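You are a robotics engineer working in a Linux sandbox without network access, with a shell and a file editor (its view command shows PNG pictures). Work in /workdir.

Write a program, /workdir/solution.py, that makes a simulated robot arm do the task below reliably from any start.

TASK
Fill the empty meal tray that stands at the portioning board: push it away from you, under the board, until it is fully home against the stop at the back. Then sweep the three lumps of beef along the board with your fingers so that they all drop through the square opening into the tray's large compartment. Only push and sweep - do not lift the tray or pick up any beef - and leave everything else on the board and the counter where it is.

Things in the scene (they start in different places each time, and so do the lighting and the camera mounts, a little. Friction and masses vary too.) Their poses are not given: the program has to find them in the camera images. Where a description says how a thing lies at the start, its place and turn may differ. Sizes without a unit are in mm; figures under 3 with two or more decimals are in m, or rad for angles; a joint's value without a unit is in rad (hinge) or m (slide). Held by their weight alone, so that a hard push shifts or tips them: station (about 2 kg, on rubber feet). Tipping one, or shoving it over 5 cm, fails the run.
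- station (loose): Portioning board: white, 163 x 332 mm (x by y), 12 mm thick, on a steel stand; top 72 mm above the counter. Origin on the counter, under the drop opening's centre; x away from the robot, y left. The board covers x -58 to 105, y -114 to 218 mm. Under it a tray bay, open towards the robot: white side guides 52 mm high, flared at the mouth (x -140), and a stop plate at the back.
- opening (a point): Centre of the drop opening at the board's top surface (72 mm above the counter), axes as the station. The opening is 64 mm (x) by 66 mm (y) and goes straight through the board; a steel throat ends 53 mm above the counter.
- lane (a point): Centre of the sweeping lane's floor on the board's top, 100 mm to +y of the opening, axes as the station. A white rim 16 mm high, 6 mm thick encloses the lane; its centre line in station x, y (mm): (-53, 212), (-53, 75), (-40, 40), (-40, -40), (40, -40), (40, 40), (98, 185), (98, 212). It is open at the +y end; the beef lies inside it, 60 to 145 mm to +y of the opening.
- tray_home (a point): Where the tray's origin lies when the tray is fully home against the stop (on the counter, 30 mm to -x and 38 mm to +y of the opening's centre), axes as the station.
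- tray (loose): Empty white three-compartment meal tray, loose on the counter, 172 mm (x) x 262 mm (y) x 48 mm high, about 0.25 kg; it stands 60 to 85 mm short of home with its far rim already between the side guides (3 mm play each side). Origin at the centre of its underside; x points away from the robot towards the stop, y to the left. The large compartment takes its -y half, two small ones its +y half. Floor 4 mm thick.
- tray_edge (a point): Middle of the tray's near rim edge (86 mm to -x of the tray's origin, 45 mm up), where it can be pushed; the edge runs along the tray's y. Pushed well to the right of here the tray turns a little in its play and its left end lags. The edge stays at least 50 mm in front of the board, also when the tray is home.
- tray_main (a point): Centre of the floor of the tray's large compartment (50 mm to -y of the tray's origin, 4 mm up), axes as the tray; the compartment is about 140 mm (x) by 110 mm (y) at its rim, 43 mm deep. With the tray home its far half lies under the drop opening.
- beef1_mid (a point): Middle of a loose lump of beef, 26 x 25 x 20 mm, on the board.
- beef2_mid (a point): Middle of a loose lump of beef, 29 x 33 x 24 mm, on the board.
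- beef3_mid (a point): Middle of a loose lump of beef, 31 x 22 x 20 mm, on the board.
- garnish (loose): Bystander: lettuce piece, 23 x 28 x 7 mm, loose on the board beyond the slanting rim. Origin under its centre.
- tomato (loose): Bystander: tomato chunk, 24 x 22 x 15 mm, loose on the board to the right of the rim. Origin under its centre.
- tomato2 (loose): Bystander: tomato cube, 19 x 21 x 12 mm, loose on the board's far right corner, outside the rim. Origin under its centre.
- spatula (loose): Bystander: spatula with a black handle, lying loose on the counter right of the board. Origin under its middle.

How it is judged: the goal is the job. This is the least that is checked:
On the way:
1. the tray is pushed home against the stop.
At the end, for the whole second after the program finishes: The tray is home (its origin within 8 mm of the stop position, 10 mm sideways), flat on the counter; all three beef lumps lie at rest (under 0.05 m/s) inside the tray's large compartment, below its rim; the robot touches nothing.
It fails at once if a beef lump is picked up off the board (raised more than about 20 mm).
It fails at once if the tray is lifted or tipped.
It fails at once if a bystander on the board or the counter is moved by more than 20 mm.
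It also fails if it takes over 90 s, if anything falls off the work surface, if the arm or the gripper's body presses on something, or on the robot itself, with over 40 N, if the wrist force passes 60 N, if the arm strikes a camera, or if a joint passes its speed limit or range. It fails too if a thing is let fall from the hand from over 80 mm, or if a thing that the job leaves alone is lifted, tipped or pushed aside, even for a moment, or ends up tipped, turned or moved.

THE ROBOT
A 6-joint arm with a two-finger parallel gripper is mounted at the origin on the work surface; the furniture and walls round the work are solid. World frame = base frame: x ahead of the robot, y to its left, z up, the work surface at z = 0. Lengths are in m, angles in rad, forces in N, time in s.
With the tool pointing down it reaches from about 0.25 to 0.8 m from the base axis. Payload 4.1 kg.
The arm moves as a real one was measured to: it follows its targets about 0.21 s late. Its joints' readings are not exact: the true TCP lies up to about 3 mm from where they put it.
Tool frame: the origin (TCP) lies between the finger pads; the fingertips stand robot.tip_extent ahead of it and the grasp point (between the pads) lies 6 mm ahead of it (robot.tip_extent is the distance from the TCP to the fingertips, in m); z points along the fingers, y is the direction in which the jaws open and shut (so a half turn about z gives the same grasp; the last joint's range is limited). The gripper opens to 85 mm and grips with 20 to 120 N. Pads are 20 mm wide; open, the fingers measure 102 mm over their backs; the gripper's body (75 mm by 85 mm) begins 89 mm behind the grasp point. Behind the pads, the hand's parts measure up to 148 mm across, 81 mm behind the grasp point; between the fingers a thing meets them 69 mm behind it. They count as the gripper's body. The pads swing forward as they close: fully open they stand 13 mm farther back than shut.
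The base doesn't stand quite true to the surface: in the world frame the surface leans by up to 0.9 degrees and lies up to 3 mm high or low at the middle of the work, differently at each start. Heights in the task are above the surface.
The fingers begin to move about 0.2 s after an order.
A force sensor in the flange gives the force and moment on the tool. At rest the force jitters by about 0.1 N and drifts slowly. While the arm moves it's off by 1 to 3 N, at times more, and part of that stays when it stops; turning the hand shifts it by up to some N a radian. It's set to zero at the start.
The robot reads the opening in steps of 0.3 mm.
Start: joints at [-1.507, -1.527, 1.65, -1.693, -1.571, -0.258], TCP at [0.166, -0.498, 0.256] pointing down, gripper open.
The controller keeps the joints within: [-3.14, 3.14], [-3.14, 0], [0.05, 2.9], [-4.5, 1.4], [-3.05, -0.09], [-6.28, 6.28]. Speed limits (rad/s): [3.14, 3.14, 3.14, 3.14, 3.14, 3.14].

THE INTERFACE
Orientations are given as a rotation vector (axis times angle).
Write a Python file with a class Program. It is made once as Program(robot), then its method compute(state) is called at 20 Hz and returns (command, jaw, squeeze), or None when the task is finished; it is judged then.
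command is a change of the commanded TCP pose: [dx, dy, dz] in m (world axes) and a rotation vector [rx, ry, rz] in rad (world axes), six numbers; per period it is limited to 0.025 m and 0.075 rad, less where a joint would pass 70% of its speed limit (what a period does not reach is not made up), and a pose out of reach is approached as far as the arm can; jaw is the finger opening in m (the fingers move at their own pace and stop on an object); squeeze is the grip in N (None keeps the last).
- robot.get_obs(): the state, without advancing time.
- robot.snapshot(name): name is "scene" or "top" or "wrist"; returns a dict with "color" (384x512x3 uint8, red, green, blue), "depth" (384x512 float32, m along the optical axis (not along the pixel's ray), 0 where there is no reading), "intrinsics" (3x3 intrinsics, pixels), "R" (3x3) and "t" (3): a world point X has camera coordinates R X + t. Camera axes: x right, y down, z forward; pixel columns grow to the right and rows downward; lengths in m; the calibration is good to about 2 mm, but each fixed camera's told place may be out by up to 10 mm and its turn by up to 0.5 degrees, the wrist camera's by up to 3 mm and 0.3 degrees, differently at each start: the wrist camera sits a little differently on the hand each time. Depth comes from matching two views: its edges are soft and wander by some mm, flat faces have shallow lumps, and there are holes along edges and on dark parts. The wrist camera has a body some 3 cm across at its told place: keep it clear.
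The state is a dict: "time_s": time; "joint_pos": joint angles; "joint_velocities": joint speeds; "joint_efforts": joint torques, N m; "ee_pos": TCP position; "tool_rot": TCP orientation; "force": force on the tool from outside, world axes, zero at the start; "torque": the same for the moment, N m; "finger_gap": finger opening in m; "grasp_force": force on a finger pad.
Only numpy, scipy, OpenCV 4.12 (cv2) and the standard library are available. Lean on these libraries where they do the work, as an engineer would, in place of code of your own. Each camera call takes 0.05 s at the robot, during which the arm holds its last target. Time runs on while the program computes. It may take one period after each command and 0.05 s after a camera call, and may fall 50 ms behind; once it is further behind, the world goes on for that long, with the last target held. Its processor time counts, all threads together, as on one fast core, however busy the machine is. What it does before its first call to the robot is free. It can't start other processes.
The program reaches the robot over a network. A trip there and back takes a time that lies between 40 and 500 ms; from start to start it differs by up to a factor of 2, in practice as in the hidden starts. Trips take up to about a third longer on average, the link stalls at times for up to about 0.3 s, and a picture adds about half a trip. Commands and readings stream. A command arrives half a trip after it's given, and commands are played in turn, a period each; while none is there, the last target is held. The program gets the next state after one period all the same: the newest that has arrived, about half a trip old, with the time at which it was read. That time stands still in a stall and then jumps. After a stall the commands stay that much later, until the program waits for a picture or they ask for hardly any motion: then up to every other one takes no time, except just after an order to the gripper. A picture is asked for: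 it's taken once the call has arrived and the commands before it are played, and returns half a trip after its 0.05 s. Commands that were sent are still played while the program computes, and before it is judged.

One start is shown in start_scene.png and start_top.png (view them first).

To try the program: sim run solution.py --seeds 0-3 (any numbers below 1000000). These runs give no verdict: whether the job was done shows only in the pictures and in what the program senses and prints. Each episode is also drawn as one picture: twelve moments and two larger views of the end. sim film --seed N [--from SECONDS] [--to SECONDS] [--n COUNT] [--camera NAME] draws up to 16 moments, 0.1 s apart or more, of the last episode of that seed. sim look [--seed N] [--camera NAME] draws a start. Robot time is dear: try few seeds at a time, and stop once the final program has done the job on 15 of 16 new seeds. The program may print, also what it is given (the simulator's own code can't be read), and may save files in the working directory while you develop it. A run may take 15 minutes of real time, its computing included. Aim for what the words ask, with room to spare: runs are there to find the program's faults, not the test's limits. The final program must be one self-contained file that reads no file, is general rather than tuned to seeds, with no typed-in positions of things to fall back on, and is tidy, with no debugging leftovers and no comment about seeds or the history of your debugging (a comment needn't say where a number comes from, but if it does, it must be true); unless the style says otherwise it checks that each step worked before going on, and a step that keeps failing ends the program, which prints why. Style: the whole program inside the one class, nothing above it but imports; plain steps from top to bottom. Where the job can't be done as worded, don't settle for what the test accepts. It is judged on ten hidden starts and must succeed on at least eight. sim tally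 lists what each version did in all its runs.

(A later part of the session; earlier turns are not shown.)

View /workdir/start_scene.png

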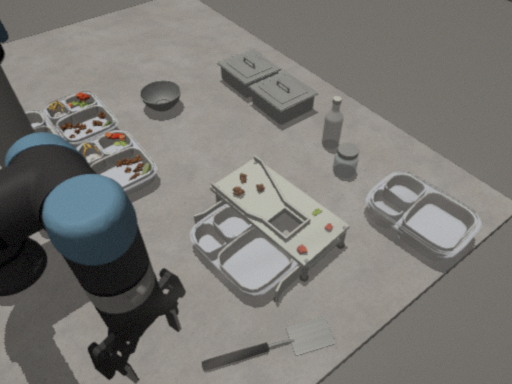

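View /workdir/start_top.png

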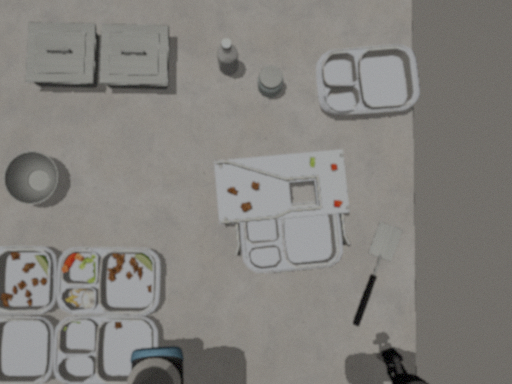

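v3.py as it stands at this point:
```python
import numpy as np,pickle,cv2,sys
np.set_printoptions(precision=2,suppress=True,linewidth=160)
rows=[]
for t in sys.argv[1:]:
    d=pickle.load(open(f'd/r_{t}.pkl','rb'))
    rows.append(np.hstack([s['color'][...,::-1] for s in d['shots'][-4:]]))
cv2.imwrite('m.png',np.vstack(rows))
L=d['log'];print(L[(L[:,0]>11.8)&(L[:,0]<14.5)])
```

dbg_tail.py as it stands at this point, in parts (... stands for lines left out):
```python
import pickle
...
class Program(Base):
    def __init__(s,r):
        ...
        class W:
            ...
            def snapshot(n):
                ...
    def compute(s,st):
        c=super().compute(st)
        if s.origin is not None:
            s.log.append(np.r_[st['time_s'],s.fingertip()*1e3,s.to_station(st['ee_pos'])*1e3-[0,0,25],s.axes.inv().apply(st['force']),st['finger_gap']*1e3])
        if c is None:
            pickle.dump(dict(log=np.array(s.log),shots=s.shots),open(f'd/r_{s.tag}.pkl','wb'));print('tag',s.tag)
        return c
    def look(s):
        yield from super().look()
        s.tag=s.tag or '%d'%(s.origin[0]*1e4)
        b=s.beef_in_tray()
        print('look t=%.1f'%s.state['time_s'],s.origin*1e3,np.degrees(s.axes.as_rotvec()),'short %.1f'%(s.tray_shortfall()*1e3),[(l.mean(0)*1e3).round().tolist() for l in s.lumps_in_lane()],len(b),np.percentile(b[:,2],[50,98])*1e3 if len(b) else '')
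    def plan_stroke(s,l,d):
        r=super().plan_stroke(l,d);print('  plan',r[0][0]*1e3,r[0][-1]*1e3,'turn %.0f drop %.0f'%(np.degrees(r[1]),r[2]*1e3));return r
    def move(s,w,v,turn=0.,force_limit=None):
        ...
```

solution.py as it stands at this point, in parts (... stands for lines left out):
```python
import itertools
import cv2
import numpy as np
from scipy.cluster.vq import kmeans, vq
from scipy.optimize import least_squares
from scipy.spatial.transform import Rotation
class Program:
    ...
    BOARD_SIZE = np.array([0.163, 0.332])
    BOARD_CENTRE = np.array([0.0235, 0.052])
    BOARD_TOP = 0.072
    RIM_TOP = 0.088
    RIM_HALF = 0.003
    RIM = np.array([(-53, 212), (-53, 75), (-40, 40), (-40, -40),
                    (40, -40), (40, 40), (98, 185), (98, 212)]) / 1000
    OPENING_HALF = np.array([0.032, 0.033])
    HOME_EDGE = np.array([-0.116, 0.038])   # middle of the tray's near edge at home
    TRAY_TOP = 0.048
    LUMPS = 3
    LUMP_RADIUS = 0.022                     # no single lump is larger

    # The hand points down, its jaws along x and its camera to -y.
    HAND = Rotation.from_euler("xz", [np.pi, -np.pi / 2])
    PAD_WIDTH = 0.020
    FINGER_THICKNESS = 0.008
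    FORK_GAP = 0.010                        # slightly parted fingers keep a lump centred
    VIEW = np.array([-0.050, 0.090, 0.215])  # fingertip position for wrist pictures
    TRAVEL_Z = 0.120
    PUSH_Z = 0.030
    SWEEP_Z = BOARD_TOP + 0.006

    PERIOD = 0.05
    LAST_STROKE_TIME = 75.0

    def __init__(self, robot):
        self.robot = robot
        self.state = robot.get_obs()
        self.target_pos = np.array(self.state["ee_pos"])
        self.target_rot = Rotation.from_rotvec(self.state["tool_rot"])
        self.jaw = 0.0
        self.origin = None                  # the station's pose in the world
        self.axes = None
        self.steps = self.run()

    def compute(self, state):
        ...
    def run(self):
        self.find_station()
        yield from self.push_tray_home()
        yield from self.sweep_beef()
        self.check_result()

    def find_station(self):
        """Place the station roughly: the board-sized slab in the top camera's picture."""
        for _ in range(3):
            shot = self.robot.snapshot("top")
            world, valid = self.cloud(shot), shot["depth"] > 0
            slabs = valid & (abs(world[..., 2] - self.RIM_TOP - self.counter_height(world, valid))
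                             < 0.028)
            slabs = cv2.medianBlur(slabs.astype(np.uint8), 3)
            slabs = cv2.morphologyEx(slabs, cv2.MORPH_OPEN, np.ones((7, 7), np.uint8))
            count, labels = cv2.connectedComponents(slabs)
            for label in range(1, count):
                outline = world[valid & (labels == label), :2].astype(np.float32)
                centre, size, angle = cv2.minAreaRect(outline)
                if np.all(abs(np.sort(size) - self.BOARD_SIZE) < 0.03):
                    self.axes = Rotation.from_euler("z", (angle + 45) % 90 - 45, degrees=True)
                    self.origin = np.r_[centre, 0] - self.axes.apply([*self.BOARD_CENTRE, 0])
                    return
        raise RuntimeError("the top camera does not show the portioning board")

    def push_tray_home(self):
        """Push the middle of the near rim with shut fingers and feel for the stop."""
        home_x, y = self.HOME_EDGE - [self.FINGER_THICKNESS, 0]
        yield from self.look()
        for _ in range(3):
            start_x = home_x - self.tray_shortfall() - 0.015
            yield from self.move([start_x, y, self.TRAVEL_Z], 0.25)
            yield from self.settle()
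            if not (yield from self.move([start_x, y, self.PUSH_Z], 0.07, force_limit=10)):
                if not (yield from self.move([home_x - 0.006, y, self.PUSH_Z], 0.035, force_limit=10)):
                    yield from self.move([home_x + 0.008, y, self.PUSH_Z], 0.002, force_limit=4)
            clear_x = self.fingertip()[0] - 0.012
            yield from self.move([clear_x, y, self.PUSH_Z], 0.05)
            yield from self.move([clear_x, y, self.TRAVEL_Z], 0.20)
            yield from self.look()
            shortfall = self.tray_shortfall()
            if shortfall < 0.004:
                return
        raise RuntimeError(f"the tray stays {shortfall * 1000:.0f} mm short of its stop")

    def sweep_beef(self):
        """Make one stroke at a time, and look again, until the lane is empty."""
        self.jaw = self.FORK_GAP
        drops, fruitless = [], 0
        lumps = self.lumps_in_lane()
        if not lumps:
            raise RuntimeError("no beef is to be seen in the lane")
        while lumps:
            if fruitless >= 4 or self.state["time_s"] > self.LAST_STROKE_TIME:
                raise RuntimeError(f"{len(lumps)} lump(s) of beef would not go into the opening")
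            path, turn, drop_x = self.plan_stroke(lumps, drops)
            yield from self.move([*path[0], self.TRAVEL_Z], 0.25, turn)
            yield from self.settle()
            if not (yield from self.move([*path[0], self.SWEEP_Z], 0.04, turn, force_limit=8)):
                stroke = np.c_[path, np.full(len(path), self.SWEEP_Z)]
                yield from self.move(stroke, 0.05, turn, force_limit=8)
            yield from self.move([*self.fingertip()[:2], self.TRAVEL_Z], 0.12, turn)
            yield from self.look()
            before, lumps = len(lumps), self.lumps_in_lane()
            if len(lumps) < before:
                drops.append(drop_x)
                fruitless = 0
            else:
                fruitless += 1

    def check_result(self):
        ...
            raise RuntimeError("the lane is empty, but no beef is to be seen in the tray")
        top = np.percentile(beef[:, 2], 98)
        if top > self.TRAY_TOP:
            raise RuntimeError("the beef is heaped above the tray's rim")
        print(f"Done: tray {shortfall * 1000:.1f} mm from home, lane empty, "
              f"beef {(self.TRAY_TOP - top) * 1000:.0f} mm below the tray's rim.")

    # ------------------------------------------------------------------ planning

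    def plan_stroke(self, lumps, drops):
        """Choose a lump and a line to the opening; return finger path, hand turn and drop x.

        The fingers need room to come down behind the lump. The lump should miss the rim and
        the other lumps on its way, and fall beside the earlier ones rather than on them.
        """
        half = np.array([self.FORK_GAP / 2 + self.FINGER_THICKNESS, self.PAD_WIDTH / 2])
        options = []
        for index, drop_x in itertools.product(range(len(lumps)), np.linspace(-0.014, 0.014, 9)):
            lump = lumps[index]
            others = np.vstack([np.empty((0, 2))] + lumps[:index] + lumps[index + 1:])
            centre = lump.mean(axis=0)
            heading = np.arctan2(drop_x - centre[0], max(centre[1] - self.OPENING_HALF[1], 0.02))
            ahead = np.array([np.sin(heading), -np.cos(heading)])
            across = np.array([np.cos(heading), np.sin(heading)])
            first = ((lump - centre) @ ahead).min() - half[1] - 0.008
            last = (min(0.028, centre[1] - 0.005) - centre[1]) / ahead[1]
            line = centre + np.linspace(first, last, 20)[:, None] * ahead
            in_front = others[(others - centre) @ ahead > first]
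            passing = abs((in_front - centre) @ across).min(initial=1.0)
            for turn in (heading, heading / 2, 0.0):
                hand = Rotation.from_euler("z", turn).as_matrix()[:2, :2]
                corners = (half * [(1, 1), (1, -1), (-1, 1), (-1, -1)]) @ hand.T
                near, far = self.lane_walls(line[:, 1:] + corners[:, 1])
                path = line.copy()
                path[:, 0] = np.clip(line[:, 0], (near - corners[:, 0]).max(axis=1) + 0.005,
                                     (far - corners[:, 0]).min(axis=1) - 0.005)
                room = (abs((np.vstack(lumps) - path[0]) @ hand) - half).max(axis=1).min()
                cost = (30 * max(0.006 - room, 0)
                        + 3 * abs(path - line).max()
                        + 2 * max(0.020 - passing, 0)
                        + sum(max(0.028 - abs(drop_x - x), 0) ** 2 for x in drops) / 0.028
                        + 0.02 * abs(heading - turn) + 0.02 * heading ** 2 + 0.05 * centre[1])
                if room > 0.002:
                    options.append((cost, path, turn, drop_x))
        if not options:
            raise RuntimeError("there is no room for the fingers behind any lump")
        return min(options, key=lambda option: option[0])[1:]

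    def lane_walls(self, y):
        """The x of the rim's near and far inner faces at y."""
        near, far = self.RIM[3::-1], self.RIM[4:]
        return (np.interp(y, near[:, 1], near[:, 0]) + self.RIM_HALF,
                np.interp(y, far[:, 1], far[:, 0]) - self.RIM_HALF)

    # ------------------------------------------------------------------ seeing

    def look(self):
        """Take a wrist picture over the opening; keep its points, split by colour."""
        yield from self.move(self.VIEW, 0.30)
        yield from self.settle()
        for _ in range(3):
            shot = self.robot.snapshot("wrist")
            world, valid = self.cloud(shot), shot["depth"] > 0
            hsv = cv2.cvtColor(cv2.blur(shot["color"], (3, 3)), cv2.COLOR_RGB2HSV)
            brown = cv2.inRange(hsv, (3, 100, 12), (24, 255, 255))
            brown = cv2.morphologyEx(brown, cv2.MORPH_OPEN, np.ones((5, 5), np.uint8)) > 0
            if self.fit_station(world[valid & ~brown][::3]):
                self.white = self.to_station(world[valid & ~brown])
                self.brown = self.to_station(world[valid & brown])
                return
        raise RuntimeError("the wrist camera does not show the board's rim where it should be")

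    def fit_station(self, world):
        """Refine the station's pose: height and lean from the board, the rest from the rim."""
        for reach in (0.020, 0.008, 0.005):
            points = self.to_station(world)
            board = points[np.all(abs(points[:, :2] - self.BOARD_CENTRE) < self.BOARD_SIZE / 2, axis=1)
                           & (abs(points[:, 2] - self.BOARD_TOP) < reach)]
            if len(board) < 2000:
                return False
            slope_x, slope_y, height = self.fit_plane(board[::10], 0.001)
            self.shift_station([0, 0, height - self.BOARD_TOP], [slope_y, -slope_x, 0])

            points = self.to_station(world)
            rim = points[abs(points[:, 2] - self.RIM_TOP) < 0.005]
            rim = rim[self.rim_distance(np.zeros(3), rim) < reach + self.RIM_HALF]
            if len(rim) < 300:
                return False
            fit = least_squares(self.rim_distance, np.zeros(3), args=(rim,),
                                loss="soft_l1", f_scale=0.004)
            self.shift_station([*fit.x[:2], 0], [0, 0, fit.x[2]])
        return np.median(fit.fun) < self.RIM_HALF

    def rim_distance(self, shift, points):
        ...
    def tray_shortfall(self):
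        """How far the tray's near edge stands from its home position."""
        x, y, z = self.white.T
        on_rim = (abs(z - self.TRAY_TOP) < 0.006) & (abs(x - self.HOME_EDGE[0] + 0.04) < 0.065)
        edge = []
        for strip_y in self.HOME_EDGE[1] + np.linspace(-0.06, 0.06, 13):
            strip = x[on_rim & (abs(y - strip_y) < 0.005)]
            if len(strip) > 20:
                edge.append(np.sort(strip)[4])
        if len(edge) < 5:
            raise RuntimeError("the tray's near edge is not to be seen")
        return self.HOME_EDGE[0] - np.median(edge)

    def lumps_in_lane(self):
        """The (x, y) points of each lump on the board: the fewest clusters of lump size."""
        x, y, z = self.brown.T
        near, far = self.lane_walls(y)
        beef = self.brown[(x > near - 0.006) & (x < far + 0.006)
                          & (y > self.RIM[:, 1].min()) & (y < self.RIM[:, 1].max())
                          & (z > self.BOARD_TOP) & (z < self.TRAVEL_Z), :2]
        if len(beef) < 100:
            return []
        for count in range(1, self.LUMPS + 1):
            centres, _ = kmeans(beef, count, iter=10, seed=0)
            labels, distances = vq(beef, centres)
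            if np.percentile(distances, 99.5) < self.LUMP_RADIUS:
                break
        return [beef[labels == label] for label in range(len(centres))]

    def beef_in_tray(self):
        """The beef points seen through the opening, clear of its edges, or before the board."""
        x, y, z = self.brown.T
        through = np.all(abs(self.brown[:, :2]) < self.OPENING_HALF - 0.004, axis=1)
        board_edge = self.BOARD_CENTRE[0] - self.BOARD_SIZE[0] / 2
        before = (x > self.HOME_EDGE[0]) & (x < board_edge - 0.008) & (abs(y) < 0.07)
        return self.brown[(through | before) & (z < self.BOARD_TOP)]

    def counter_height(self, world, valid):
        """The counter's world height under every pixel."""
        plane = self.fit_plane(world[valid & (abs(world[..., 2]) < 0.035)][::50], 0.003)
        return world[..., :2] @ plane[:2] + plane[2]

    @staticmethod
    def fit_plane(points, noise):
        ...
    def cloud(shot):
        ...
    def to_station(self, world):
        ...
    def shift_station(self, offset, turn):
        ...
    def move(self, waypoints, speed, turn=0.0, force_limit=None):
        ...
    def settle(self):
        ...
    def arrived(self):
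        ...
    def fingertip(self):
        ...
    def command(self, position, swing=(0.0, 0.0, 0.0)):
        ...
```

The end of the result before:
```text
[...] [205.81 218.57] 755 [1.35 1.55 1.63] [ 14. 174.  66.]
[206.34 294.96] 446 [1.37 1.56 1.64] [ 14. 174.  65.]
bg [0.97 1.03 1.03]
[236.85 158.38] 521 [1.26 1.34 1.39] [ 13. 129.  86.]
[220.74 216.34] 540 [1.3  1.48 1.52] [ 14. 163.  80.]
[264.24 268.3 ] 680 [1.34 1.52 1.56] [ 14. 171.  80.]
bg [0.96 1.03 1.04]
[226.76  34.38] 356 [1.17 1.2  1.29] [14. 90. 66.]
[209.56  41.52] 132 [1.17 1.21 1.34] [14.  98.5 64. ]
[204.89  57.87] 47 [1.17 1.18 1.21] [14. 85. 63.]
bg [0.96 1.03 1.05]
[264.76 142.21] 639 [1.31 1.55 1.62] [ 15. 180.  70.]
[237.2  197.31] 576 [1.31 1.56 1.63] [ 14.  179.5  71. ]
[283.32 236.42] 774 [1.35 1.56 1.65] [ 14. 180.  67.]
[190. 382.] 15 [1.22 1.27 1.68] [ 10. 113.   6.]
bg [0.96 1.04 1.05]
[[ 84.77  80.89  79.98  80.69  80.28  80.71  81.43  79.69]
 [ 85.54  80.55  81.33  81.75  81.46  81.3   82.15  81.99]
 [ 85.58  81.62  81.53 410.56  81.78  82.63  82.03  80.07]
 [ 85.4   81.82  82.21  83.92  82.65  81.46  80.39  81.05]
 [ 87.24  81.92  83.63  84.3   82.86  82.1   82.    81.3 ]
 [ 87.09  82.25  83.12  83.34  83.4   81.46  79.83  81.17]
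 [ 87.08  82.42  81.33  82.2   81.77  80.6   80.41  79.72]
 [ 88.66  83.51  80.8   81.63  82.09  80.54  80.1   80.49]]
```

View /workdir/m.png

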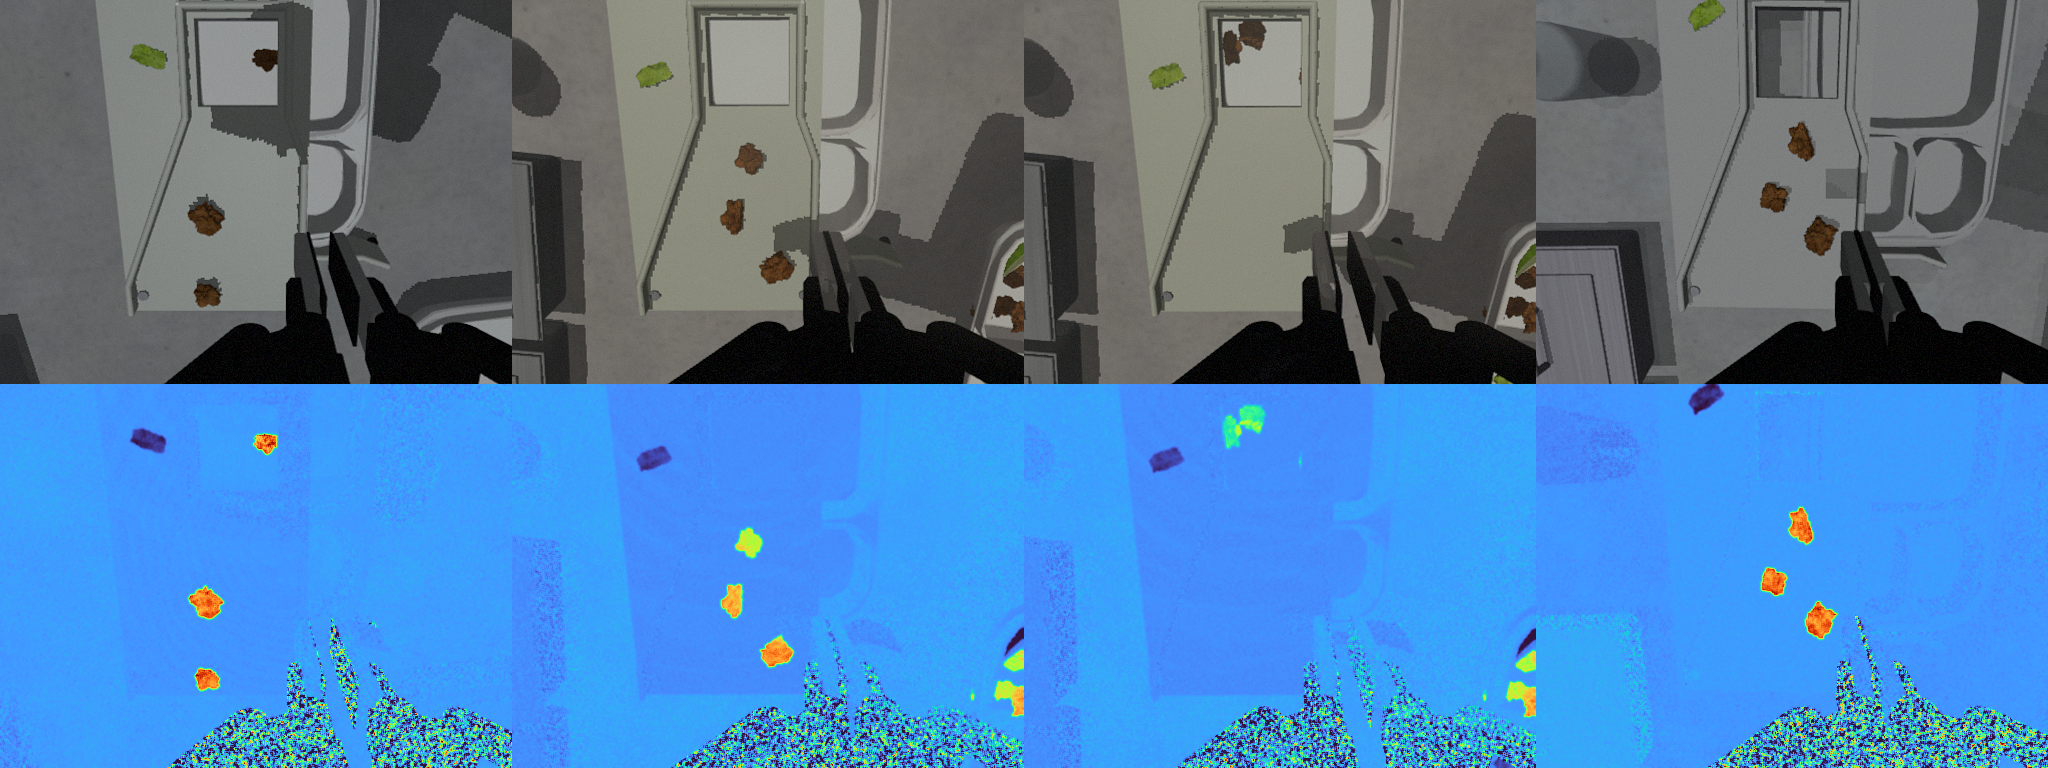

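```bash
cd /workdir; cat > ed.py <<'E'
s=open('solution.py').read()
def rep(a,b):
    global s
    assert s.count(a)==1,a
    s=s.replace(a,b)
def between(a,b,new):
    global s
    i=s.index(a);j=s.index(b,i);s=s[:i]+new+s[j:]
rep("    VIEW = np.array([-0.050, 0.090, 0.215])  # fingertip position for wrist pictures","    VIEW = (-0.075, 0.085, 0.240)           # fingertip position for wrist pictures")
rep("BOARD_TOP + 0.006","BOARD_TOP + 0.007")
rep("    OPENING_HALF = np.array([0.032, 0.033])\n","    OPENING_EDGE = 0.033                    # the y at which the lane meets the opening\n")
rep("LAST_STROKE_TIME = 75.0","LAST_STROKE_TIME = 75.0                 # s; a later stroke might overrun the time allowed")
between("            slabs = valid & (abs(world","            slabs = cv2.morphologyEx",'''            height = world[..., 2] - self.counter_height(world, valid)
            slabs = valid & (height > self.BOARD_TOP - 0.012) & (height < self.TRAVEL_Z)
            slabs = cv2.medianBlur(slabs.astype(np.uint8), 3)
''')
between("            if not (yield from self.move([start_x","            clear_x",'''            for x, speed, limit in ((start_x, 0.07, 10),            # down behind the rim
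                                    (home_x - 0.007, 0.035, 10),    # nearly home
                                    (home_x + 0.008, 0.0015, 4)):   # creep to the stop
                blocked = yield from self.move([x, y, self.PUSH_Z], speed, force_limit=limit)
                if blocked:
                    break
''')
rep("if shortfall < 0.004:","if blocked and shortfall < 0.002:")
rep('f"the tray stays {shortfall * 1000:.0f} mm short of its stop"','f"the tray does not reach its stop ({shortfall * 1000:.0f} mm short)"')
rep("drops, fruitless = [], 0","fruitless = 0")
between("            path, turn, drop_x = self.plan_stroke","    # ------------------------------------------------------------------ planning",'''            path, turn = self.plan_stroke(lumps)
            stroke = np.c_[path, np.full(len(path), self.SWEEP_Z)]
            yield from self.move([*path[0], self.TRAVEL_Z], 0.25, turn)
            yield from self.settle()
            blocked = yield from self.move(stroke[0], 0.04, turn, force_limit=8)
            if not blocked:
                blocked = yield from self.move(stroke, 0.055, turn, force_limit=8)
            if blocked:
                print("The fingers met resistance; looking again.")
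            yield from self.move([*self.fingertip()[:2], self.TRAVEL_Z], 0.12, turn)
            yield from self.look()
            before, lumps = len(lumps), self.lumps_in_lane()
            fruitless = 0 if len(lumps) < before else fruitless + 1
            print(f"Stroke made: {before} lump(s) in the lane before it, {len(lumps)} after.")

    def check_result(self):
        """Judge the last picture. The board hides part of the compartment, so beef may be too."""
        if self.tray_shortfall() > 0.004:
            raise RuntimeError("the tray has left its stop")
        heights = self.beef_heights_in_tray()
        if not heights:
            raise RuntimeError("the lane is empty, but no beef is to be seen in the tray")
        if max(heights) > self.TRAY_TOP:
            raise RuntimeError("the beef is heaped above the tray's rim")
        print("Done: tray home, lane empty, the beef in view "
              f"{(self.TRAY_TOP - max(heights)) * 1000:.0f} mm below the tray's rim.")

''')
between("    def plan_stroke","        half = ",'''    def plan_stroke(self, lumps):
        """Choose a lump and a line to the opening; return the fingers' path and the hand's turn.

        The fingers need room to come down behind the lump and must keep off the rim. The lump
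        should miss the other lumps on its way and reach the opening near its middle.
        """
''')
rep("self.OPENING_HALF[1]","self.OPENING_EDGE")
rep("min(0.028, centre[1] - 0.005)","min(self.OPENING_EDGE, centre[1]) - 0.005")
rep("+ sum(max(0.028 - abs(drop_x - x), 0) ** 2 for x in drops) / 0.028","+ 0.2 * abs(drop_x)")
rep("(cost, path, turn, drop_x)","(cost, path, turn)")
rep("keep its points, split by colour.","keep its red patches and its other points.")
between("            hsv = cv2","                return\n        raise RuntimeError(\"the wrist",'''            colour = cv2.blur(shot["color"], (3, 3)) + 3.0
            redness = colour[..., 0] / colour[..., 1]
            red = (redness > 1.11 * np.median(redness)).astype(np.uint8)
            red = cv2.morphologyEx(red, cv2.MORPH_OPEN, np.ones((5, 5), np.uint8))
            count, labels = cv2.connectedComponents(red)
            plain = world[valid & (labels == 0)]
            if self.fit_station(plain[::3]):
                patches = [world[valid & (labels == label)] for label in range(1, count)]
                self.patches = [self.to_station(patch) for patch in patches if len(patch) > 40]
                self.plain = self.to_station(plain)
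''')
rep("self.white.T","self.plain.T")
rep("        self.axes = None\n","        self.axes = None\n        self.patches = []                   # the last wrist picture's points\n        self.plain = None\n")
between("        x, y, z = self.brown.T\n        near","        for count in",'''        beef = np.empty((0, 2))
        for patch in self.patches:
            x, y, z = np.median(patch, axis=0)
            near, far = self.lane_walls(y)
            if (near < x < far and self.RIM[:, 1].min() < y < self.RIM[:, 1].max() + 0.01
                    and self.BOARD_TOP + 0.003 < z < self.TRAVEL_Z):
                beef = np.vstack([beef, patch[abs(patch[:, 2] - z) < 0.02, :2]])
        if len(beef) == 0:
            return []
''')
between("    def beef_in_tray","    def counter_height",'''    def beef_heights_in_tray(self):
        """The height of each patch of beef seen in the large compartment."""
        heights = []
        for patch in self.patches:
            middle = np.median(patch, axis=0)
            inside = np.all(abs(middle[:2] - self.COMPARTMENT_CENTRE) < self.COMPARTMENT_SIZE / 2)
            if inside and middle[2] < self.BOARD_TOP:
                heights.append(middle[2])
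        return heights

''')
rep("    TRAY_TOP = 0.048\n","    TRAY_TOP = 0.048\n    COMPARTMENT_CENTRE = np.array([-0.030, -0.012])\n    COMPARTMENT_SIZE = np.array([0.140, 0.110])\n")
rep("The board hides part of the compartment, so beef may be too.","Lumps that rolled under the board cannot be seen in it.")
open('solution.py','w').write(s)
s=open('dbg_tail.py').read()
rep("b=s.beef_in_tray()","b=s.beef_heights_in_tray()")
rep("len(b),np.percentile(b[:,2],[50,98])*1e3 if len(b) else ''","np.array(b)*1e3")
rep("(s,l,d)","(s,l)");rep("(l,d)","(l)");rep("'turn %.0f drop %.0f'%(np.degrees(r[1]),r[2]*1e3)","'turn %.0f'%np.degrees(r[1])")
open('dbg_tail.py','w').write(s)
E
python3 ed.py && cat solution.py dbg_tail.py > dev.py && sim run dev.py --seeds 3-6
```

```text
seed 3: ran (46.76 s)
  peaks (forces smoothed over 0.04 s; joint_speed as a share of its limit): {'wrist_N': 6.63, 'joint_speed': 0.25}
  printed:
    look t=2.6 [ 620.  -301.6    2.9] [ 0.4 -1.   0.7] short 81.0 [[17.0, 68.0], [41.0, 179.0], [-16.0, 161.0]] []
        guarded 0.07 False t=6.6 [-220.   38.   30.] dF 1.3
        guarded 0.035 False t=9.9 [-131.   38.   30.] dF 2.8
        guarded 0.0015 True t=15.5 [-124.2   38.1   29.9] dF 5.8
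    look t=18.1 [ 620.1 -302.     3. ] [ 0.4 -1.1  0.8] short -2.5 [[41.0, 179.0], [-16.0, 162.0], [16.0, 68.0]] []
      plan [21.1 97.4] [ 9.7 28. ] turn -9
        guarded 0.04 False t=21.6 [21.1 97.4 79. ] dF 1.3
        guarded 0.055 False t=23.6 [ 9.7 28.  79. ] dF 1.8
    look t=25.7 [ 620.  -301.8    2.8] [ 0.4 -1.1  0.7] short -2.7 [[-16.0, 162.0], [40.0, 179.0]] []
    Stroke made: 3 lump(s) in the lane before it, 2 after.
      plan [-20.4 195.6] [ 0.6 28. ] turn 7
        guarded 0.04 False t=29.2 [-20.4 195.6  79. ] dF 1.3
        guarded 0.055 False t=33.1 [ 0.6 28.  79. ] dF 1.9
    look t=35.1 [ 620.1 -301.8    2.9] [ 0.4 -1.1  0.8] short -2.2 [[41.0, 178.0]] [16.8]
    Stroke made: 2 lump(s) in the lane before it, 1 after.
      plan [ 49.5 210.7] [-1.4 28. ] turn -16
        guarded 0.04 False t=38.9 [ 49.5 210.7  79. ] dF 1.1
        guarded 0.055 False t=43.1 [-1.4 28.  79. ] dF 2.0
    look t=45.1 [ 620.1 -301.8    2.9] [ 0.4 -1.1  0.8] short -2.3 [] [17.4 23. ]
    Stroke made: 1 lump(s) in the lane before it, 0 after.
    Done: tray home, lane empty, the beef in view 25 mm below the tray's rim.
    tag 6199
seed 4: ran (47.23 s, 0.06 s of it while the program computed)
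  peaks (forces smoothed over 0.04 s; joint_speed as a share of its limit): {'wrist_N': 8.04, 'joint_speed': 0.27}
  printed:
    look t=3.4 [659.1 -81.1   2. ] [ 0.1  0.4 -6.1] short 67.8 [[-24.0, 135.0], [35.0, 166.0], [-14.0, 78.0]] []
        guarded 0.07 False t=7.6 [-206.8   38.    30. ] dF 1.6
        guarded 0.035 False t=10.5 [-131.   38.   30.] dF 2.1
        guarded 0.0015 True t=16.3 [-123.7   38.2   30. ] dF 6.5
    look t=19.0 [659.3 -80.7   2. ] [ 0.1  0.4 -6.1] short -2.5 [[35.0, 165.0], [-14.0, 78.0], [-24.0, 135.0]] []
      plan [-21.2 106.9] [-2.3 28. ] turn 13
        guarded 0.04 False t=22.5 [-21.2 106.9  79. ] dF 1.8
        guarded 0.055 False t=24.7 [-2.3 28.  79. ] dF 1.3
    look t=26.8 [659.1 -81.    2.1] [ 0.1  0.5 -6.1] short -2.8 [[35.0, 166.0], [-24.0, 135.0]] []
    Stroke made: 3 lump(s) in the lane before it, 2 after.
      plan [-29.7 164.1] [-2.5 28. ] turn 11
        guarded 0.04 False t=30.3 [-29.7 164.1  79. ] dF 1.4
        guarded 0.055 False t=33.5 [-2.5 28.  79. ] dF 1.6
    look t=35.8 [659.3 -80.9   2. ] [ 0.1  0.4 -6.1] short -2.6 [[35.0, 165.0]] [20.8]
    Stroke made: 2 lump(s) in the lane before it, 1 after.
      plan [ 43.5 197.3] [-1.3 28. ] turn -15
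        guarded 0.04 False t=39.5 [ 43.5 197.3  79. ] dF 1.1
        guarded 0.055 False t=43.5 [-1.3 28.  79. ] dF 1.8
    look t=45.6 [659.3 -81.    2. ] [ 0.1  0.4 -6.1] short -2.4 [] [18.5 20.1]
    Stroke made: 1 lump(s) in the lane before it, 0 after.
    Done: tray home, lane empty, the beef in view 28 mm below the tray's rim.
    tag 6590
seed 5: ran (46.91 s)
  peaks (forces smoothed over 0.04 s; joint_speed as a share of its limit): {'wrist_N': 7.33, 'joint_speed': 0.26}
  printed:
    look t=2.8 [ 628.4 -284.9    0.2] [ 0.8  0.  -3.5] short 81.5 [[20.0, 121.0], [-15.0, 145.0], [-17.0, 84.0]] []
        guarded 0.07 False t=6.8 [-220.5   38.    30. ] dF 2.1
        guarded 0.035 False t=10.2 [-131.   38.   30.] dF 2.6
        guarded 0.0015 True t=16.8 [-122.6   38.    29.9] dF 6.4
    look t=19.4 [ 628.6 -284.8    0.1] [ 0.9 -0.1 -3.5] short -3.0 [[-17.0, 84.0], [20.0, 121.0], [-15.0, 145.0]] []
      plan [-24.6 112.8] [-2.2 28. ] turn 15
        guarded 0.04 False t=22.9 [-24.6 112.8  79. ] dF 1.8
        guarded 0.055 False t=25.2 [-2.2 28.  79. ] dF 1.4
    look t=27.3 [ 628.7 -284.7    0. ] [ 0.9 -0.1 -3.4] short -2.0 [[20.0, 121.0], [-15.0, 144.0]] []
    Stroke made: 3 lump(s) in the lane before it, 2 after.
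      plan [ 28.4 156.4] [-1.2 28. ] turn -13
        guarded 0.04 False t=30.9 [ 28.4 156.4  79. ] dF 1.6
        guarded 0.055 False t=34.1 [-1.2 28.  79. ] dF 1.6
    look t=36.1 [ 628.7 -284.7    0. ] [ 0.8 -0.  -3.4] short -2.5 [[-15.0, 144.0]] [24.2]
    Stroke made: 2 lump(s) in the lane before it, 1 after.
      plan [-19.3 176.9] [ 0.7 28. ] turn 8
        guarded 0.04 False t=39.8 [-19.3 176.9  79. ] dF 1.2
        guarded 0.055 False t=43.2 [ 0.7 28.  79. ] dF 2.4
    look t=45.3 [ 628.6 -284.5    0.1] [ 0.9 -0.  -3.5] short -2.3 [] [24.1 19.1]
    Stroke made: 1 lump(s) in the lane before it, 0 after.
    Done: tray home, lane empty, the beef in view 24 mm below the tray's rim.
    tag 6283
seed 6: ran (46.49 s)
  peaks (forces smoothed over 0.04 s; joint_speed as a share of its limit): {'wrist_N': 7.7, 'joint_speed': 0.25}
  printed:
    look t=3.5 [ 688.3 -134.     7.3] [ 0.4  0.4 -2. ] short 57.7 [[-20.0, 141.0], [-4.0, 65.0], [18.0, 109.0]] []
        guarded 0.07 False t=7.4 [-196.7   38.    30. ] dF 2.2
        guarded 0.035 False t=10.0 [-131.   38.   30.] dF 1.8
        guarded 0.0015 True t=16.5 [-122.7   38.1   29.9] dF 7.0
    look t=19.2 [ 688.3 -133.9    7.3] [ 0.4  0.5 -2.1] short -2.9 [[-20.0, 141.0], [18.0, 109.0], [-3.0, 65.0]] []
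      plan [-10.2  96.3] [ 4.6 28. ] turn 12
        guarded 0.04 False t=22.8 [-10.2  96.3  79. ] dF 2.2
        guarded 0.055 False t=24.8 [ 4.6 28.  79. ] dF 1.1
    look t=26.9 [ 688.4 -133.9    7.4] [ 0.4  0.5 -2. ] short -3.4 [[18.0, 109.0], [-20.0, 141.0]] [17.5]
    Stroke made: 3 lump(s) in the lane before it, 2 after.
      plan [ 25.6 139.3] [-1.2 28. ] turn -14
        guarded 0.04 False t=30.6 [ 25.6 139.3  79. ] dF 1.1
        guarded 0.055 False t=33.4 [-1.2 28.  79. ] dF 2.5
    look t=35.5 [ 688.4 -133.9    7.2] [ 0.4  0.4 -2.1] short -3.1 [[-20.0, 141.0]] [17.4]
    Stroke made: 2 lump(s) in the lane before it, 1 after.
      plan [-26.2 176.1] [ 0.9 28. ] turn 10
        guarded 0.04 False t=39.1 [-26.2 176.1  79. ] dF 1.9
        guarded 0.055 False t=42.7 [ 0.9 28.  79. ] dF 1.7
    look t=44.8 [ 688.4 -134.     7.2] [ 0.4  0.5 -2. ] short -3.3 [] [25.7 18.6]
    Stroke made: 1 lump(s) in the lane before it, 0 after.
    Done: tray home, lane empty, the beef in view 22 mm below the tray's rim.
    tag 6883
seed 3 drawn, picture: /workdir/pics/film_8_3.png
seed 4 drawn, picture: /workdir/pics/film_8_4.png
seed 5 drawn, picture: /workdir/pics/film_8_5.png
seed 6 drawn, picture: /workdir/pics/film_8_6.png
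4 run
```

```bash
cd /workdir; python3 v3.py 6199 6590 6283 6883 >/dev/null; sim film --seed 6 --from 14 --to 44 --n 16 --camera wrist
```

View /workdir/m.png

```text
picture: /workdir/pics/part_0_6.png
```

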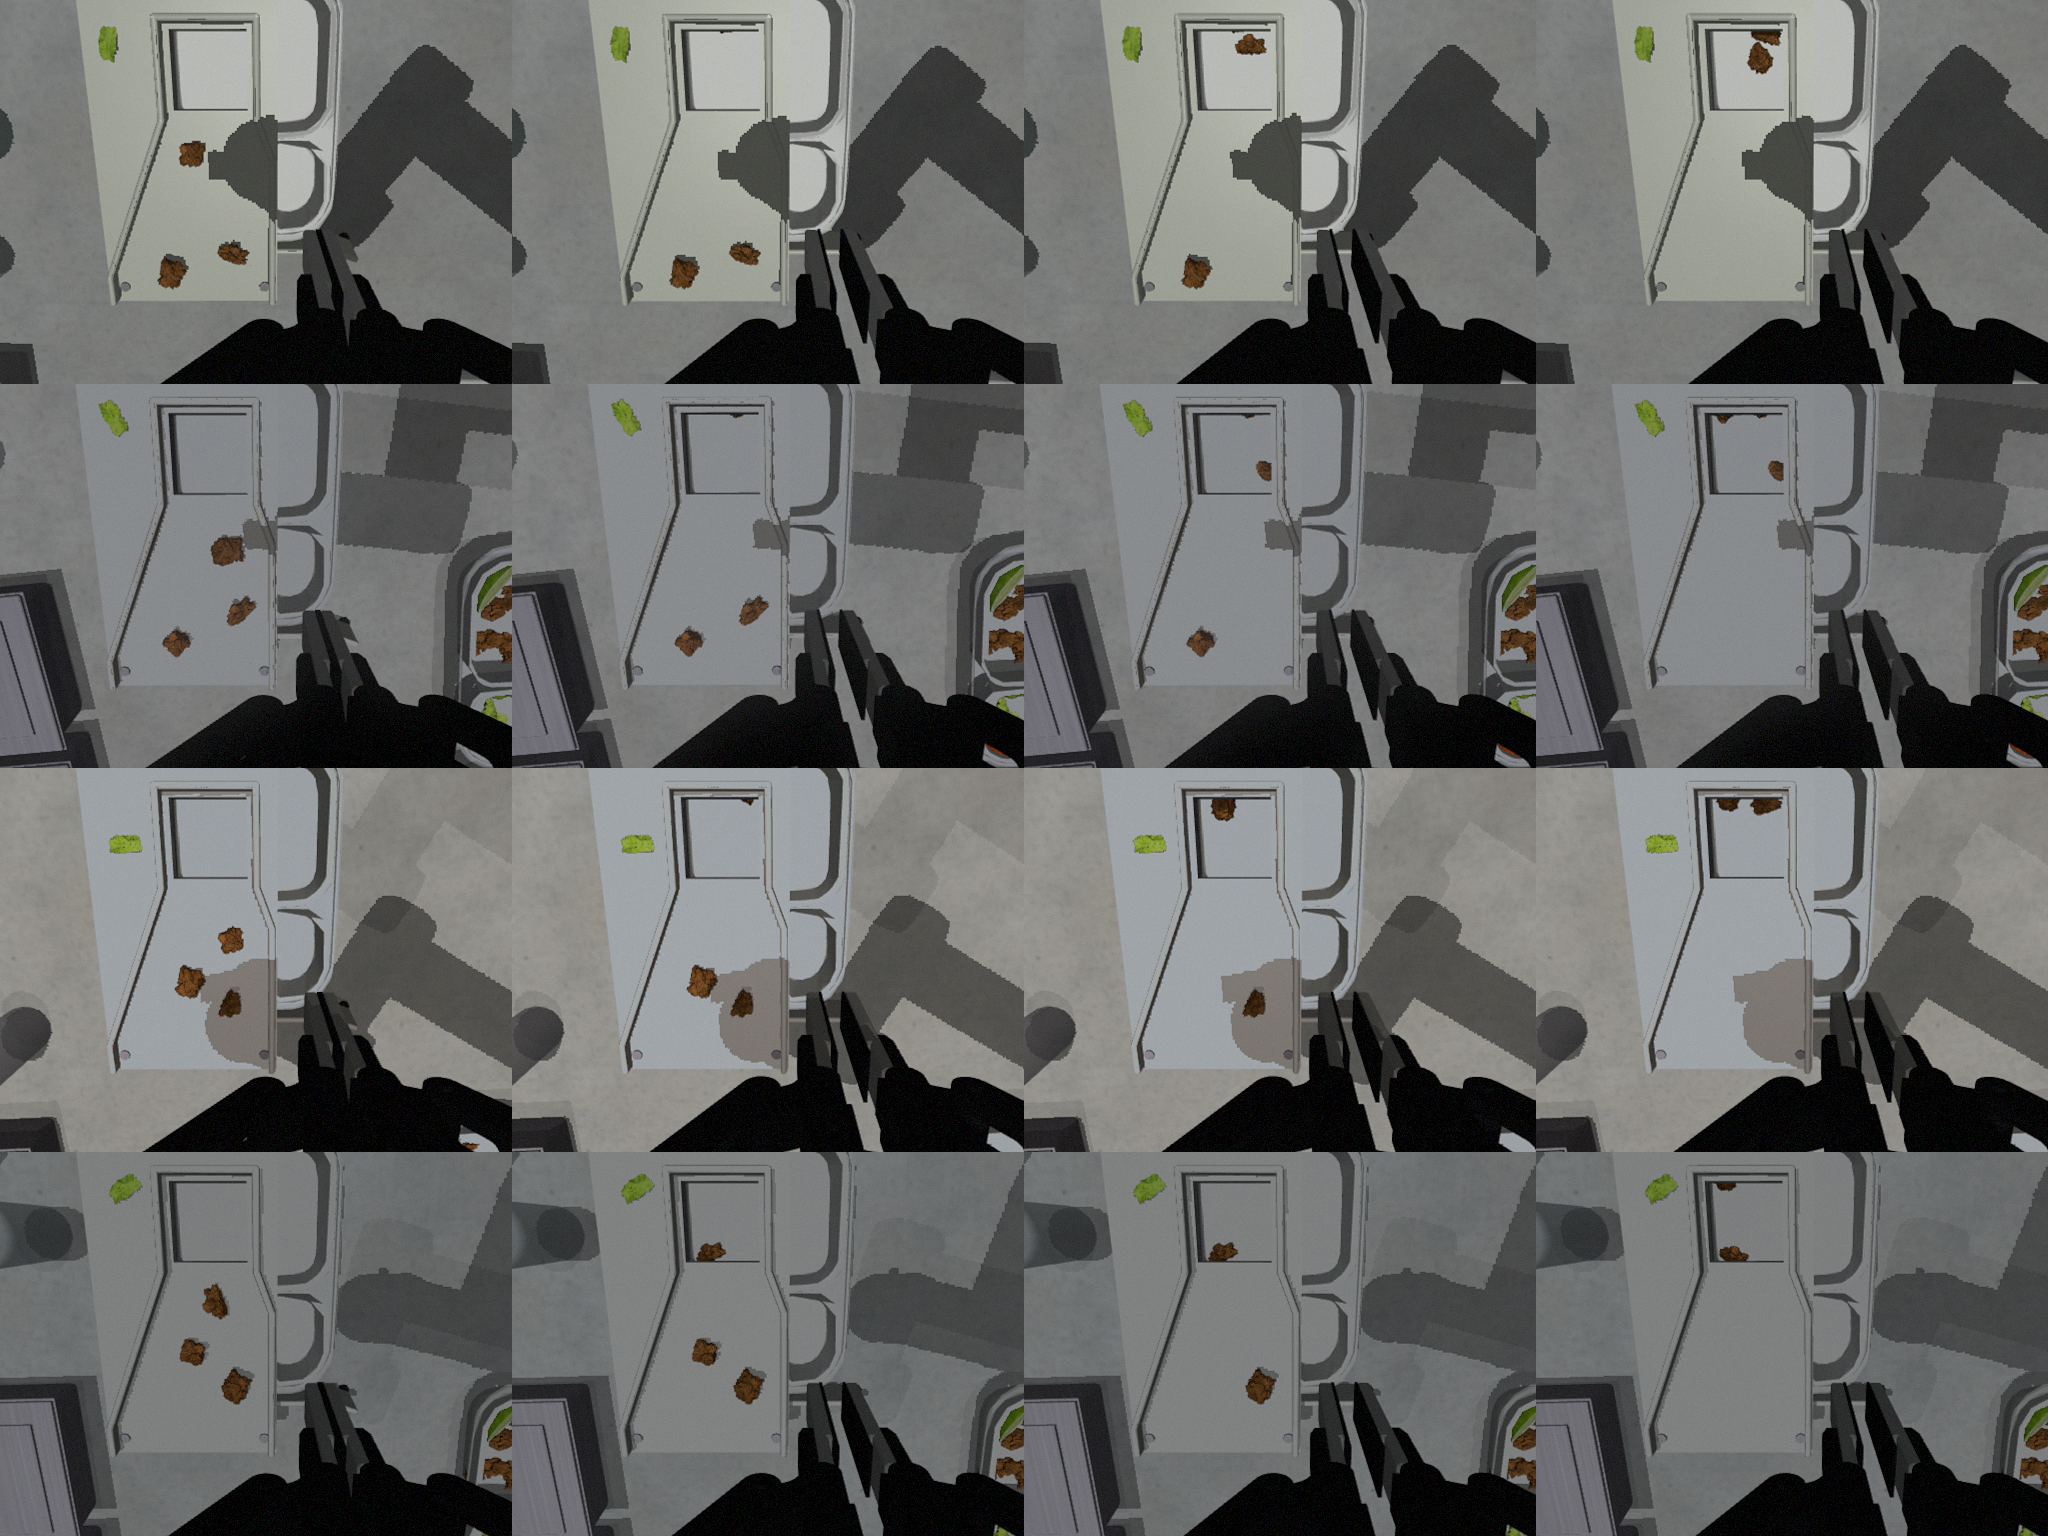

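```bash
cd /workdir; cat > ed2.py <<'E'
exec(open('ed.py').read().split('rep("    VIEW')[0])
rep("    TRAVEL_Z = 0.120\n","    SLANT_VIEW = (-0.080, 0.105, 0.200)     # with a quarter turn, shows more of the tray's floor\n    TRAVEL_Z = 0.120\n")
rep("75.0 ","70.0 ")
rep("        self.check_result()","        yield from self.check_result()")
between('        """Judge the last','        if not heights','''        """Look into the tray from a second place. The board may still hide some of the beef."""
        if self.tray_shortfall() > 0.004:
            raise RuntimeError("the tray has left its stop")
        heights = self.beef_heights_in_tray()
        yield from self.look(self.SLANT_VIEW, np.pi / 2)
        heights += self.beef_heights_in_tray()
''')
between("    def look(self)","                return\n        raise RuntimeError(\"the wrist",'''    def look(self, view=VIEW, turn=0.0):
        """Take a wrist picture; refit the station; keep the beef patches and the other points."""
        yield from self.move(view, 0.30, turn)
        yield from self.settle()
        for _ in range(3):
            shot = self.robot.snapshot("wrist")
            world, valid = self.cloud(shot), shot["depth"] > 0
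            colour = cv2.blur(shot["color"], (3, 3)) + 3.0
            redness = colour[..., 0] / colour[..., 1]
            red = redness > 1.12 * np.median(redness)
            if self.fit_station(world[valid & ~red][::3]):
                points = self.to_station(world)
                self.plain = points[valid & ~red]
                self.patches = self.find_patches(points, red, valid)
''')
rep("    def fit_station",'''    def find_patches(self, points, red, valid):
        """The points of each red patch, without the board and its rim: shadows can redden those."""
        candidates = points[red]
        mask = np.zeros(red.shape, np.uint8)
        mask[red] = ((abs(candidates[:, 2] - self.BOARD_TOP) > 0.002)
                     & (self.rim_distance(np.zeros(3), candidates) > self.RIM_HALF + 0.002)
                     | (candidates[:, 2] < self.TRAY_TOP))
        mask = cv2.morphologyEx(mask, cv2.MORPH_OPEN, np.ones((5, 5), np.uint8))
        count, labels = cv2.connectedComponents(mask)
        patches = [points[valid & (labels == label)] for label in range(1, count)]
        return [patch for patch in patches if len(patch) > 40]

    def fit_station''')
rep('''        mask = np.zeros(red.shape, np.uint8)
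        mask[red] = ((abs(candidates[:, 2] - self.BOARD_TOP) > 0.002)
                     & (self.rim_distance(np.zeros(3), candidates) > self.RIM_HALF + 0.002)
                     | (candidates[:, 2] < self.TRAY_TOP))
''','''        height = candidates[:, 2] - self.BOARD_TOP
        on_rim = (height > 0) & (self.rim_distance(np.zeros(3), candidates) < self.RIM_HALF + 0.002)
        mask = np.zeros(red.shape, np.uint8)
        mask[red] = (abs(height) > 0.002) & ~on_rim
''')
open('solution.py','w').write(s)
E
python3 ed2.py; cat > off.py <<'E'
import numpy as np,pickle,glob,time,cv2
from solution import Program
np.set_printoptions(precision=1,suppress=True)
class R:
    tip_extent=.025
    def __init__(s,sh):s.sh=iter(sh)
    def get_obs(s):return dict(ee_pos=np.zeros(3),tool_rot=np.zeros(3))
    def snapshot(s,n):return next(s.sh)
class P(Program):
    def move(s,*a):return iter(())
    def settle(s):return iter(())
for f in sorted(glob.glob('d/r_*')):
  for tint in (1,1.15):
    sh=pickle.load(open(f,'rb'))['shots']
    for x in sh[1:]:
        c=x['color'].astype('f4');c[150:300,170:280,0]*=tint;x['color']=np.clip(c,0,255).astype('u1')
    p=P(R(sh));p.find_station();out=[]
    for _ in sh[1:]:
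        list(p.look());out.append([len(l) for l in p.lumps_in_lane()])
    print(f,tint,out)
rng=np.random.default_rng(0);bad=0;dev=[]
for i in range(400):
    C=[]
    while len(C)<3:
        y=rng.uniform(58,200);n,f=p.lane_walls(y);c=np.array([rng.uniform(n+17,f-17),y])
        if all(np.linalg.norm(c-d)>34 for d in C):C.append(c)
    a=np.linspace(0,6.28,60);L=[c+0 for c in C]
    break
E
sed -i '/^rng=/,$d' off.py; cat >> off.py <<'E'
rng=np.random.default_rng(0);bad=0;dev=[];a=np.linspace(0,6.28,60)
for i in range(400):
    C=[]
    while len(C)<3:
        y=rng.uniform(.058,.2);n,f=p.lane_walls(y);c=np.array([rng.uniform(n+.017,f-.017),y])
        if all(np.linalg.norm(c-d)>.034 for d in C):C.append(c)
    try:p.plan_stroke([c+.016*np.c_[np.cos(a),np.sin(a)] for c in C[:1+i%3]])
    except RuntimeError:bad+=1
print('no plan',bad)
E
python3 off.py && sim run solution.py --seeds 100-103
```

```text
d/r_5635.pkl 1 [[793, 459, 563], [450, 772, 547], [450, 770], [457], []]
d/r_5635.pkl 1.15 [[936, 496, 660], [923, 512, 663], [927, 513], [511], []]
d/r_6199.pkl 1 [[499, 419, 577], [505, 423, 606], [598, 413], [604], []]
d/r_6199.pkl 1.15 [[607, 509, 634], [670, 501, 577], [488, 269, 413], [274, 407], []]
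d/r_6283.pkl 1 [[470, 664, 428], [471, 423, 658], [665, 420], [417], []]
d/r_6283.pkl 1.15 [[474, 796, 517], [471, 773, 520], [771, 457], [471], []]
d/r_6590.pkl 1 [[729, 450, 437], [711, 421, 440], [416, 448], [443], []]
d/r_6590.pkl 1.15 [[494, 558, 918], [882, 517, 546], [521, 548], [516], []]
d/r_6769.pkl 1 [[583, 547, 712], [547, 553, 693], [530, 701], [696], []]
d/r_6769.pkl 1.15 [[593, 673, 834], [788, 643, 640], [796, 638], [788], []]
d/r_6883.pkl 1 [[677, 567, 505], [549, 652, 487], [645, 482], [641], []]
d/r_6883.pkl 1.15 [[663, 777, 622], [608, 588, 769], [589, 784], [446, 340], []]
no plan 0
seed 100: ran (52.06 s)
  peaks (forces smoothed over 0.04 s; joint_speed as a share of its limit): {'wrist_N': 13.86, 'joint_speed': 0.27}
  printed:
    Stroke made: 3 lump(s) in the lane before it, 2 after.
    The fingers met resistance; looking again.
    Stroke made: 2 lump(s) in the lane before it, 2 after.
    Stroke made: 2 lump(s) in the lane before it, 1 after.
    Stroke made: 1 lump(s) in the lane before it, 0 after.
    Done: tray home, lane empty, the beef in view 27 mm below the tray's rim.
seed 101: ran (47.93 s)
  peaks (forces smoothed over 0.04 s; joint_speed as a share of its limit): {'wrist_N': 6.63, 'joint_speed': 0.25}
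  printed:
    Stroke made: 3 lump(s) in the lane before it, 2 after.
    Stroke made: 2 lump(s) in the lane before it, 1 after.
    Stroke made: 1 lump(s) in the lane before it, 0 after.
    Done: tray home, lane empty, the beef in view 26 mm below the tray's rim.
seed 102: ran (46.05 s)
  peaks (forces smoothed over 0.04 s; joint_speed as a share of its limit): {'wrist_N': 6.91, 'joint_speed': 0.25}
  printed:
    Stroke made: 3 lump(s) in the lane before it, 2 after.
    Stroke made: 2 lump(s) in the lane before it, 1 after.
    Stroke made: 1 lump(s) in the lane before it, 0 after.
    Done: tray home, lane empty, the beef in view 25 mm below the tray's rim.
seed 103: ran (46.69 s, 0.06 s of it while the program computed)
  peaks (forces smoothed over 0.04 s; joint_speed as a share of its limit): {'wrist_N': 9.29, 'joint_speed': 0.25}
  printed:
    The fingers met resistance; looking again.
    Stroke made: 3 lump(s) in the lane before it, 2 after.
    The fingers met resistance; looking again.
    Stroke made: 2 lump(s) in the lane before it, 1 after.
    Stroke made: 1 lump(s) in the lane before it, 0 after.
    Done: tray home, lane empty, the beef in view 21 mm below the tray's rim.
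seed 100 drawn, picture: /workdir/pics/film_12_100.png
seed 101 drawn, picture: /workdir/pics/film_12_101.png
seed 102 drawn, picture: /workdir/pics/film_12_102.png
seed 103 drawn, picture: /workdir/pics/film_12_103.png
4 run
```

```bash
cd /workdir; sed -i 's/def look(s):/def look(s,*a):/; s/yield from super().look()/yield from super().look(*a)\n        if a: return/' dbg_tail.py; cat solution.py dbg_tail.py > dev.py; sim run dev.py --seeds 100,103
```

```text
seed 100: ran (51.99 s, 0.12 s of it while the program computed)
  peaks (forces smoothed over 0.04 s; joint_speed as a share of its limit): {'wrist_N': 13.9, 'joint_speed': 0.27}
  printed:
    look t=3.0 [ 669.8 -162.     0.3] [ 0.1  0.5 -6.8] short 60.0 [[4.0, 59.0], [27.0, 171.0], [25.0, 120.0]] []
        guarded 0.07 False t=6.8 [-199.   38.   30.] dF 1.9
        guarded 0.035 False t=9.3 [-131.   38.   30.] dF 1.8
        guarded 0.0015 True t=15.1 [-123.6   38.1   30. ] dF 6.3
    look t=17.6 [ 669.6 -161.6    0.3] [ 0.1  0.4 -6.9] short -2.3 [[25.0, 120.0], [4.0, 59.0], [27.0, 171.0]] []
      plan [ 8.1 91.4] [-0.7 28. ] turn -8
        guarded 0.04 False t=20.9 [ 8.1 91.4 79. ] dF 1.4
        guarded 0.055 False t=22.8 [-0.7 28.  79. ] dF 1.4
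    look t=24.8 [ 669.7 -161.8    0.2] [ 0.1  0.5 -6.8] short -2.3 [[27.0, 172.0], [25.0, 121.0]] [21.1]
    Stroke made: 3 lump(s) in the lane before it, 2 after.
      plan [ 33.3 204.2] [-1. 28.] turn -11
        guarded 0.04 False t=28.4 [ 33.3 204.2  79. ] dF 1.4
        guarded 0.055 True t=31.7 [ 5.8 65.2 78.8] dF 14.5
    The fingers met resistance; looking again.
    look t=33.6 [ 671.3 -163.     0.3] [ 0.   0.5 -6.9] short -0.5 [[30.0, 62.0], [-3.0, 38.0]] [20.9]
    Stroke made: 2 lump(s) in the lane before it, 2 after.
      plan [-7.1 66. ] [-1.5 28. ] turn 8
        guarded 0.04 False t=36.9 [-7.1 66.  79. ] dF 1.2
        guarded 0.055 False t=38.3 [-1.5 28.  79. ] dF 1.8
    look t=40.4 [ 671.4 -162.9    0.2] [ 0.1  0.5 -6.8] short -0.1 [[30.0, 62.0]] [20.8 17.8]
    Stroke made: 2 lump(s) in the lane before it, 1 after.
      plan [36.  88.1] [11.2 28. ] turn -15
        guarded 0.04 False t=43.8 [36.  88.1 79. ] dF 1.3
        guarded 0.055 False t=45.7 [11.2 28.  79. ] dF 1.8
    look t=47.7 [ 671.4 -162.8    0.3] [ 0.1  0.5 -6.9] short -0.2 [] [20.4 17.4 17.4]
    Stroke made: 1 lump(s) in the lane before it, 0 after.
    Done: tray home, lane empty, the beef in view 27 mm below the tray's rim.
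    tag 6697
seed 103: ran (55.91 s, 0.06 s of it while the program computed)
  peaks (forces smoothed over 0.04 s; joint_speed as a share of its limit): {'wrist_N': 9.41, 'joint_speed': 0.25}
  printed:
    look t=2.8 [ 565.7 -223.8    0.4] [ 0.3 -0.5  4.3] short 61.9 [[-22.0, 68.0], [18.0, 128.0], [29.0, 184.0]] []
        guarded 0.07 False t=6.9 [-200.9   38.    30. ] dF 1.2
        guarded 0.035 False t=9.6 [-131.   38.   30.] dF 2.0
        guarded 0.0015 True t=16.4 [-122.3   38.1   29.9] dF 6.3
    look t=19.1 [ 566.  -224.8    0.3] [ 0.3 -0.5  4.5] short -2.3 [[30.0, 185.0], [18.0, 129.0], [-22.0, 69.0]] []
      plan [-28.3  98.1] [-12.9  28. ] turn 12
        guarded 0.04 False t=22.4 [-28.3  98.1  79. ] dF 1.2
        guarded 0.055 True t=23.9 [-20.   62.3  79.1] dF 11.0
    The fingers met resistance; looking again.
    look t=25.8 [ 565.9 -225.2    0.5] [ 0.3 -0.4  4.4] short -2.5 [[-20.0, 33.0], [29.0, 185.0], [17.0, 129.0]] []
    Stroke made: 3 lump(s) in the lane before it, 3 after.
      plan [-25.2  60.2] [-16.6  28. ] turn 18
        guarded 0.04 False t=29.1 [-25.2  60.2  79. ] dF 1.2
        guarded 0.055 False t=30.4 [-16.6  28.   79. ] dF 1.5
    look t=32.4 [ 565.8 -225.1    0.4] [ 0.3 -0.4  4.4] short -3.0 [[18.0, 129.0], [29.0, 185.0]] [16.8]
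    Stroke made: 3 lump(s) in the lane before it, 2 after.
      plan [ 19.9 161.5] [10.1 28. ] turn -4
        guarded 0.04 False t=35.9 [ 19.9 161.5  79. ] dF 1.3
        guarded 0.055 False t=39.1 [10.1 28.  79. ] dF 2.2
    look t=41.2 [ 565.8 -225.1    0.5] [ 0.3 -0.4  4.4] short -2.8 [[29.0, 185.0]] [23.  15.8]
    Stroke made: 2 lump(s) in the lane before it, 1 after.
      plan [ 35.5 216.4] [-1. 28.] turn -11
        guarded 0.04 False t=45.0 [ 35.5 216.4  79. ] dF 1.4
        guarded 0.055 False t=49.3 [-1. 28. 79.] dF 1.4
    look t=51.5 [ 565.8 -225.     0.4] [ 0.3 -0.4  4.4] short -2.7 [] [16.1 17.5]
    Stroke made: 1 lump(s) in the lane before it, 0 after.
    Done: tray home, lane empty, the beef in view 28 mm below the tray's rim.
    tag 5657
seed 100 drawn, picture: /workdir/pics/film_14_100.png
seed 103 drawn, picture: /workdir/pics/film_14_103.png
2 run
```

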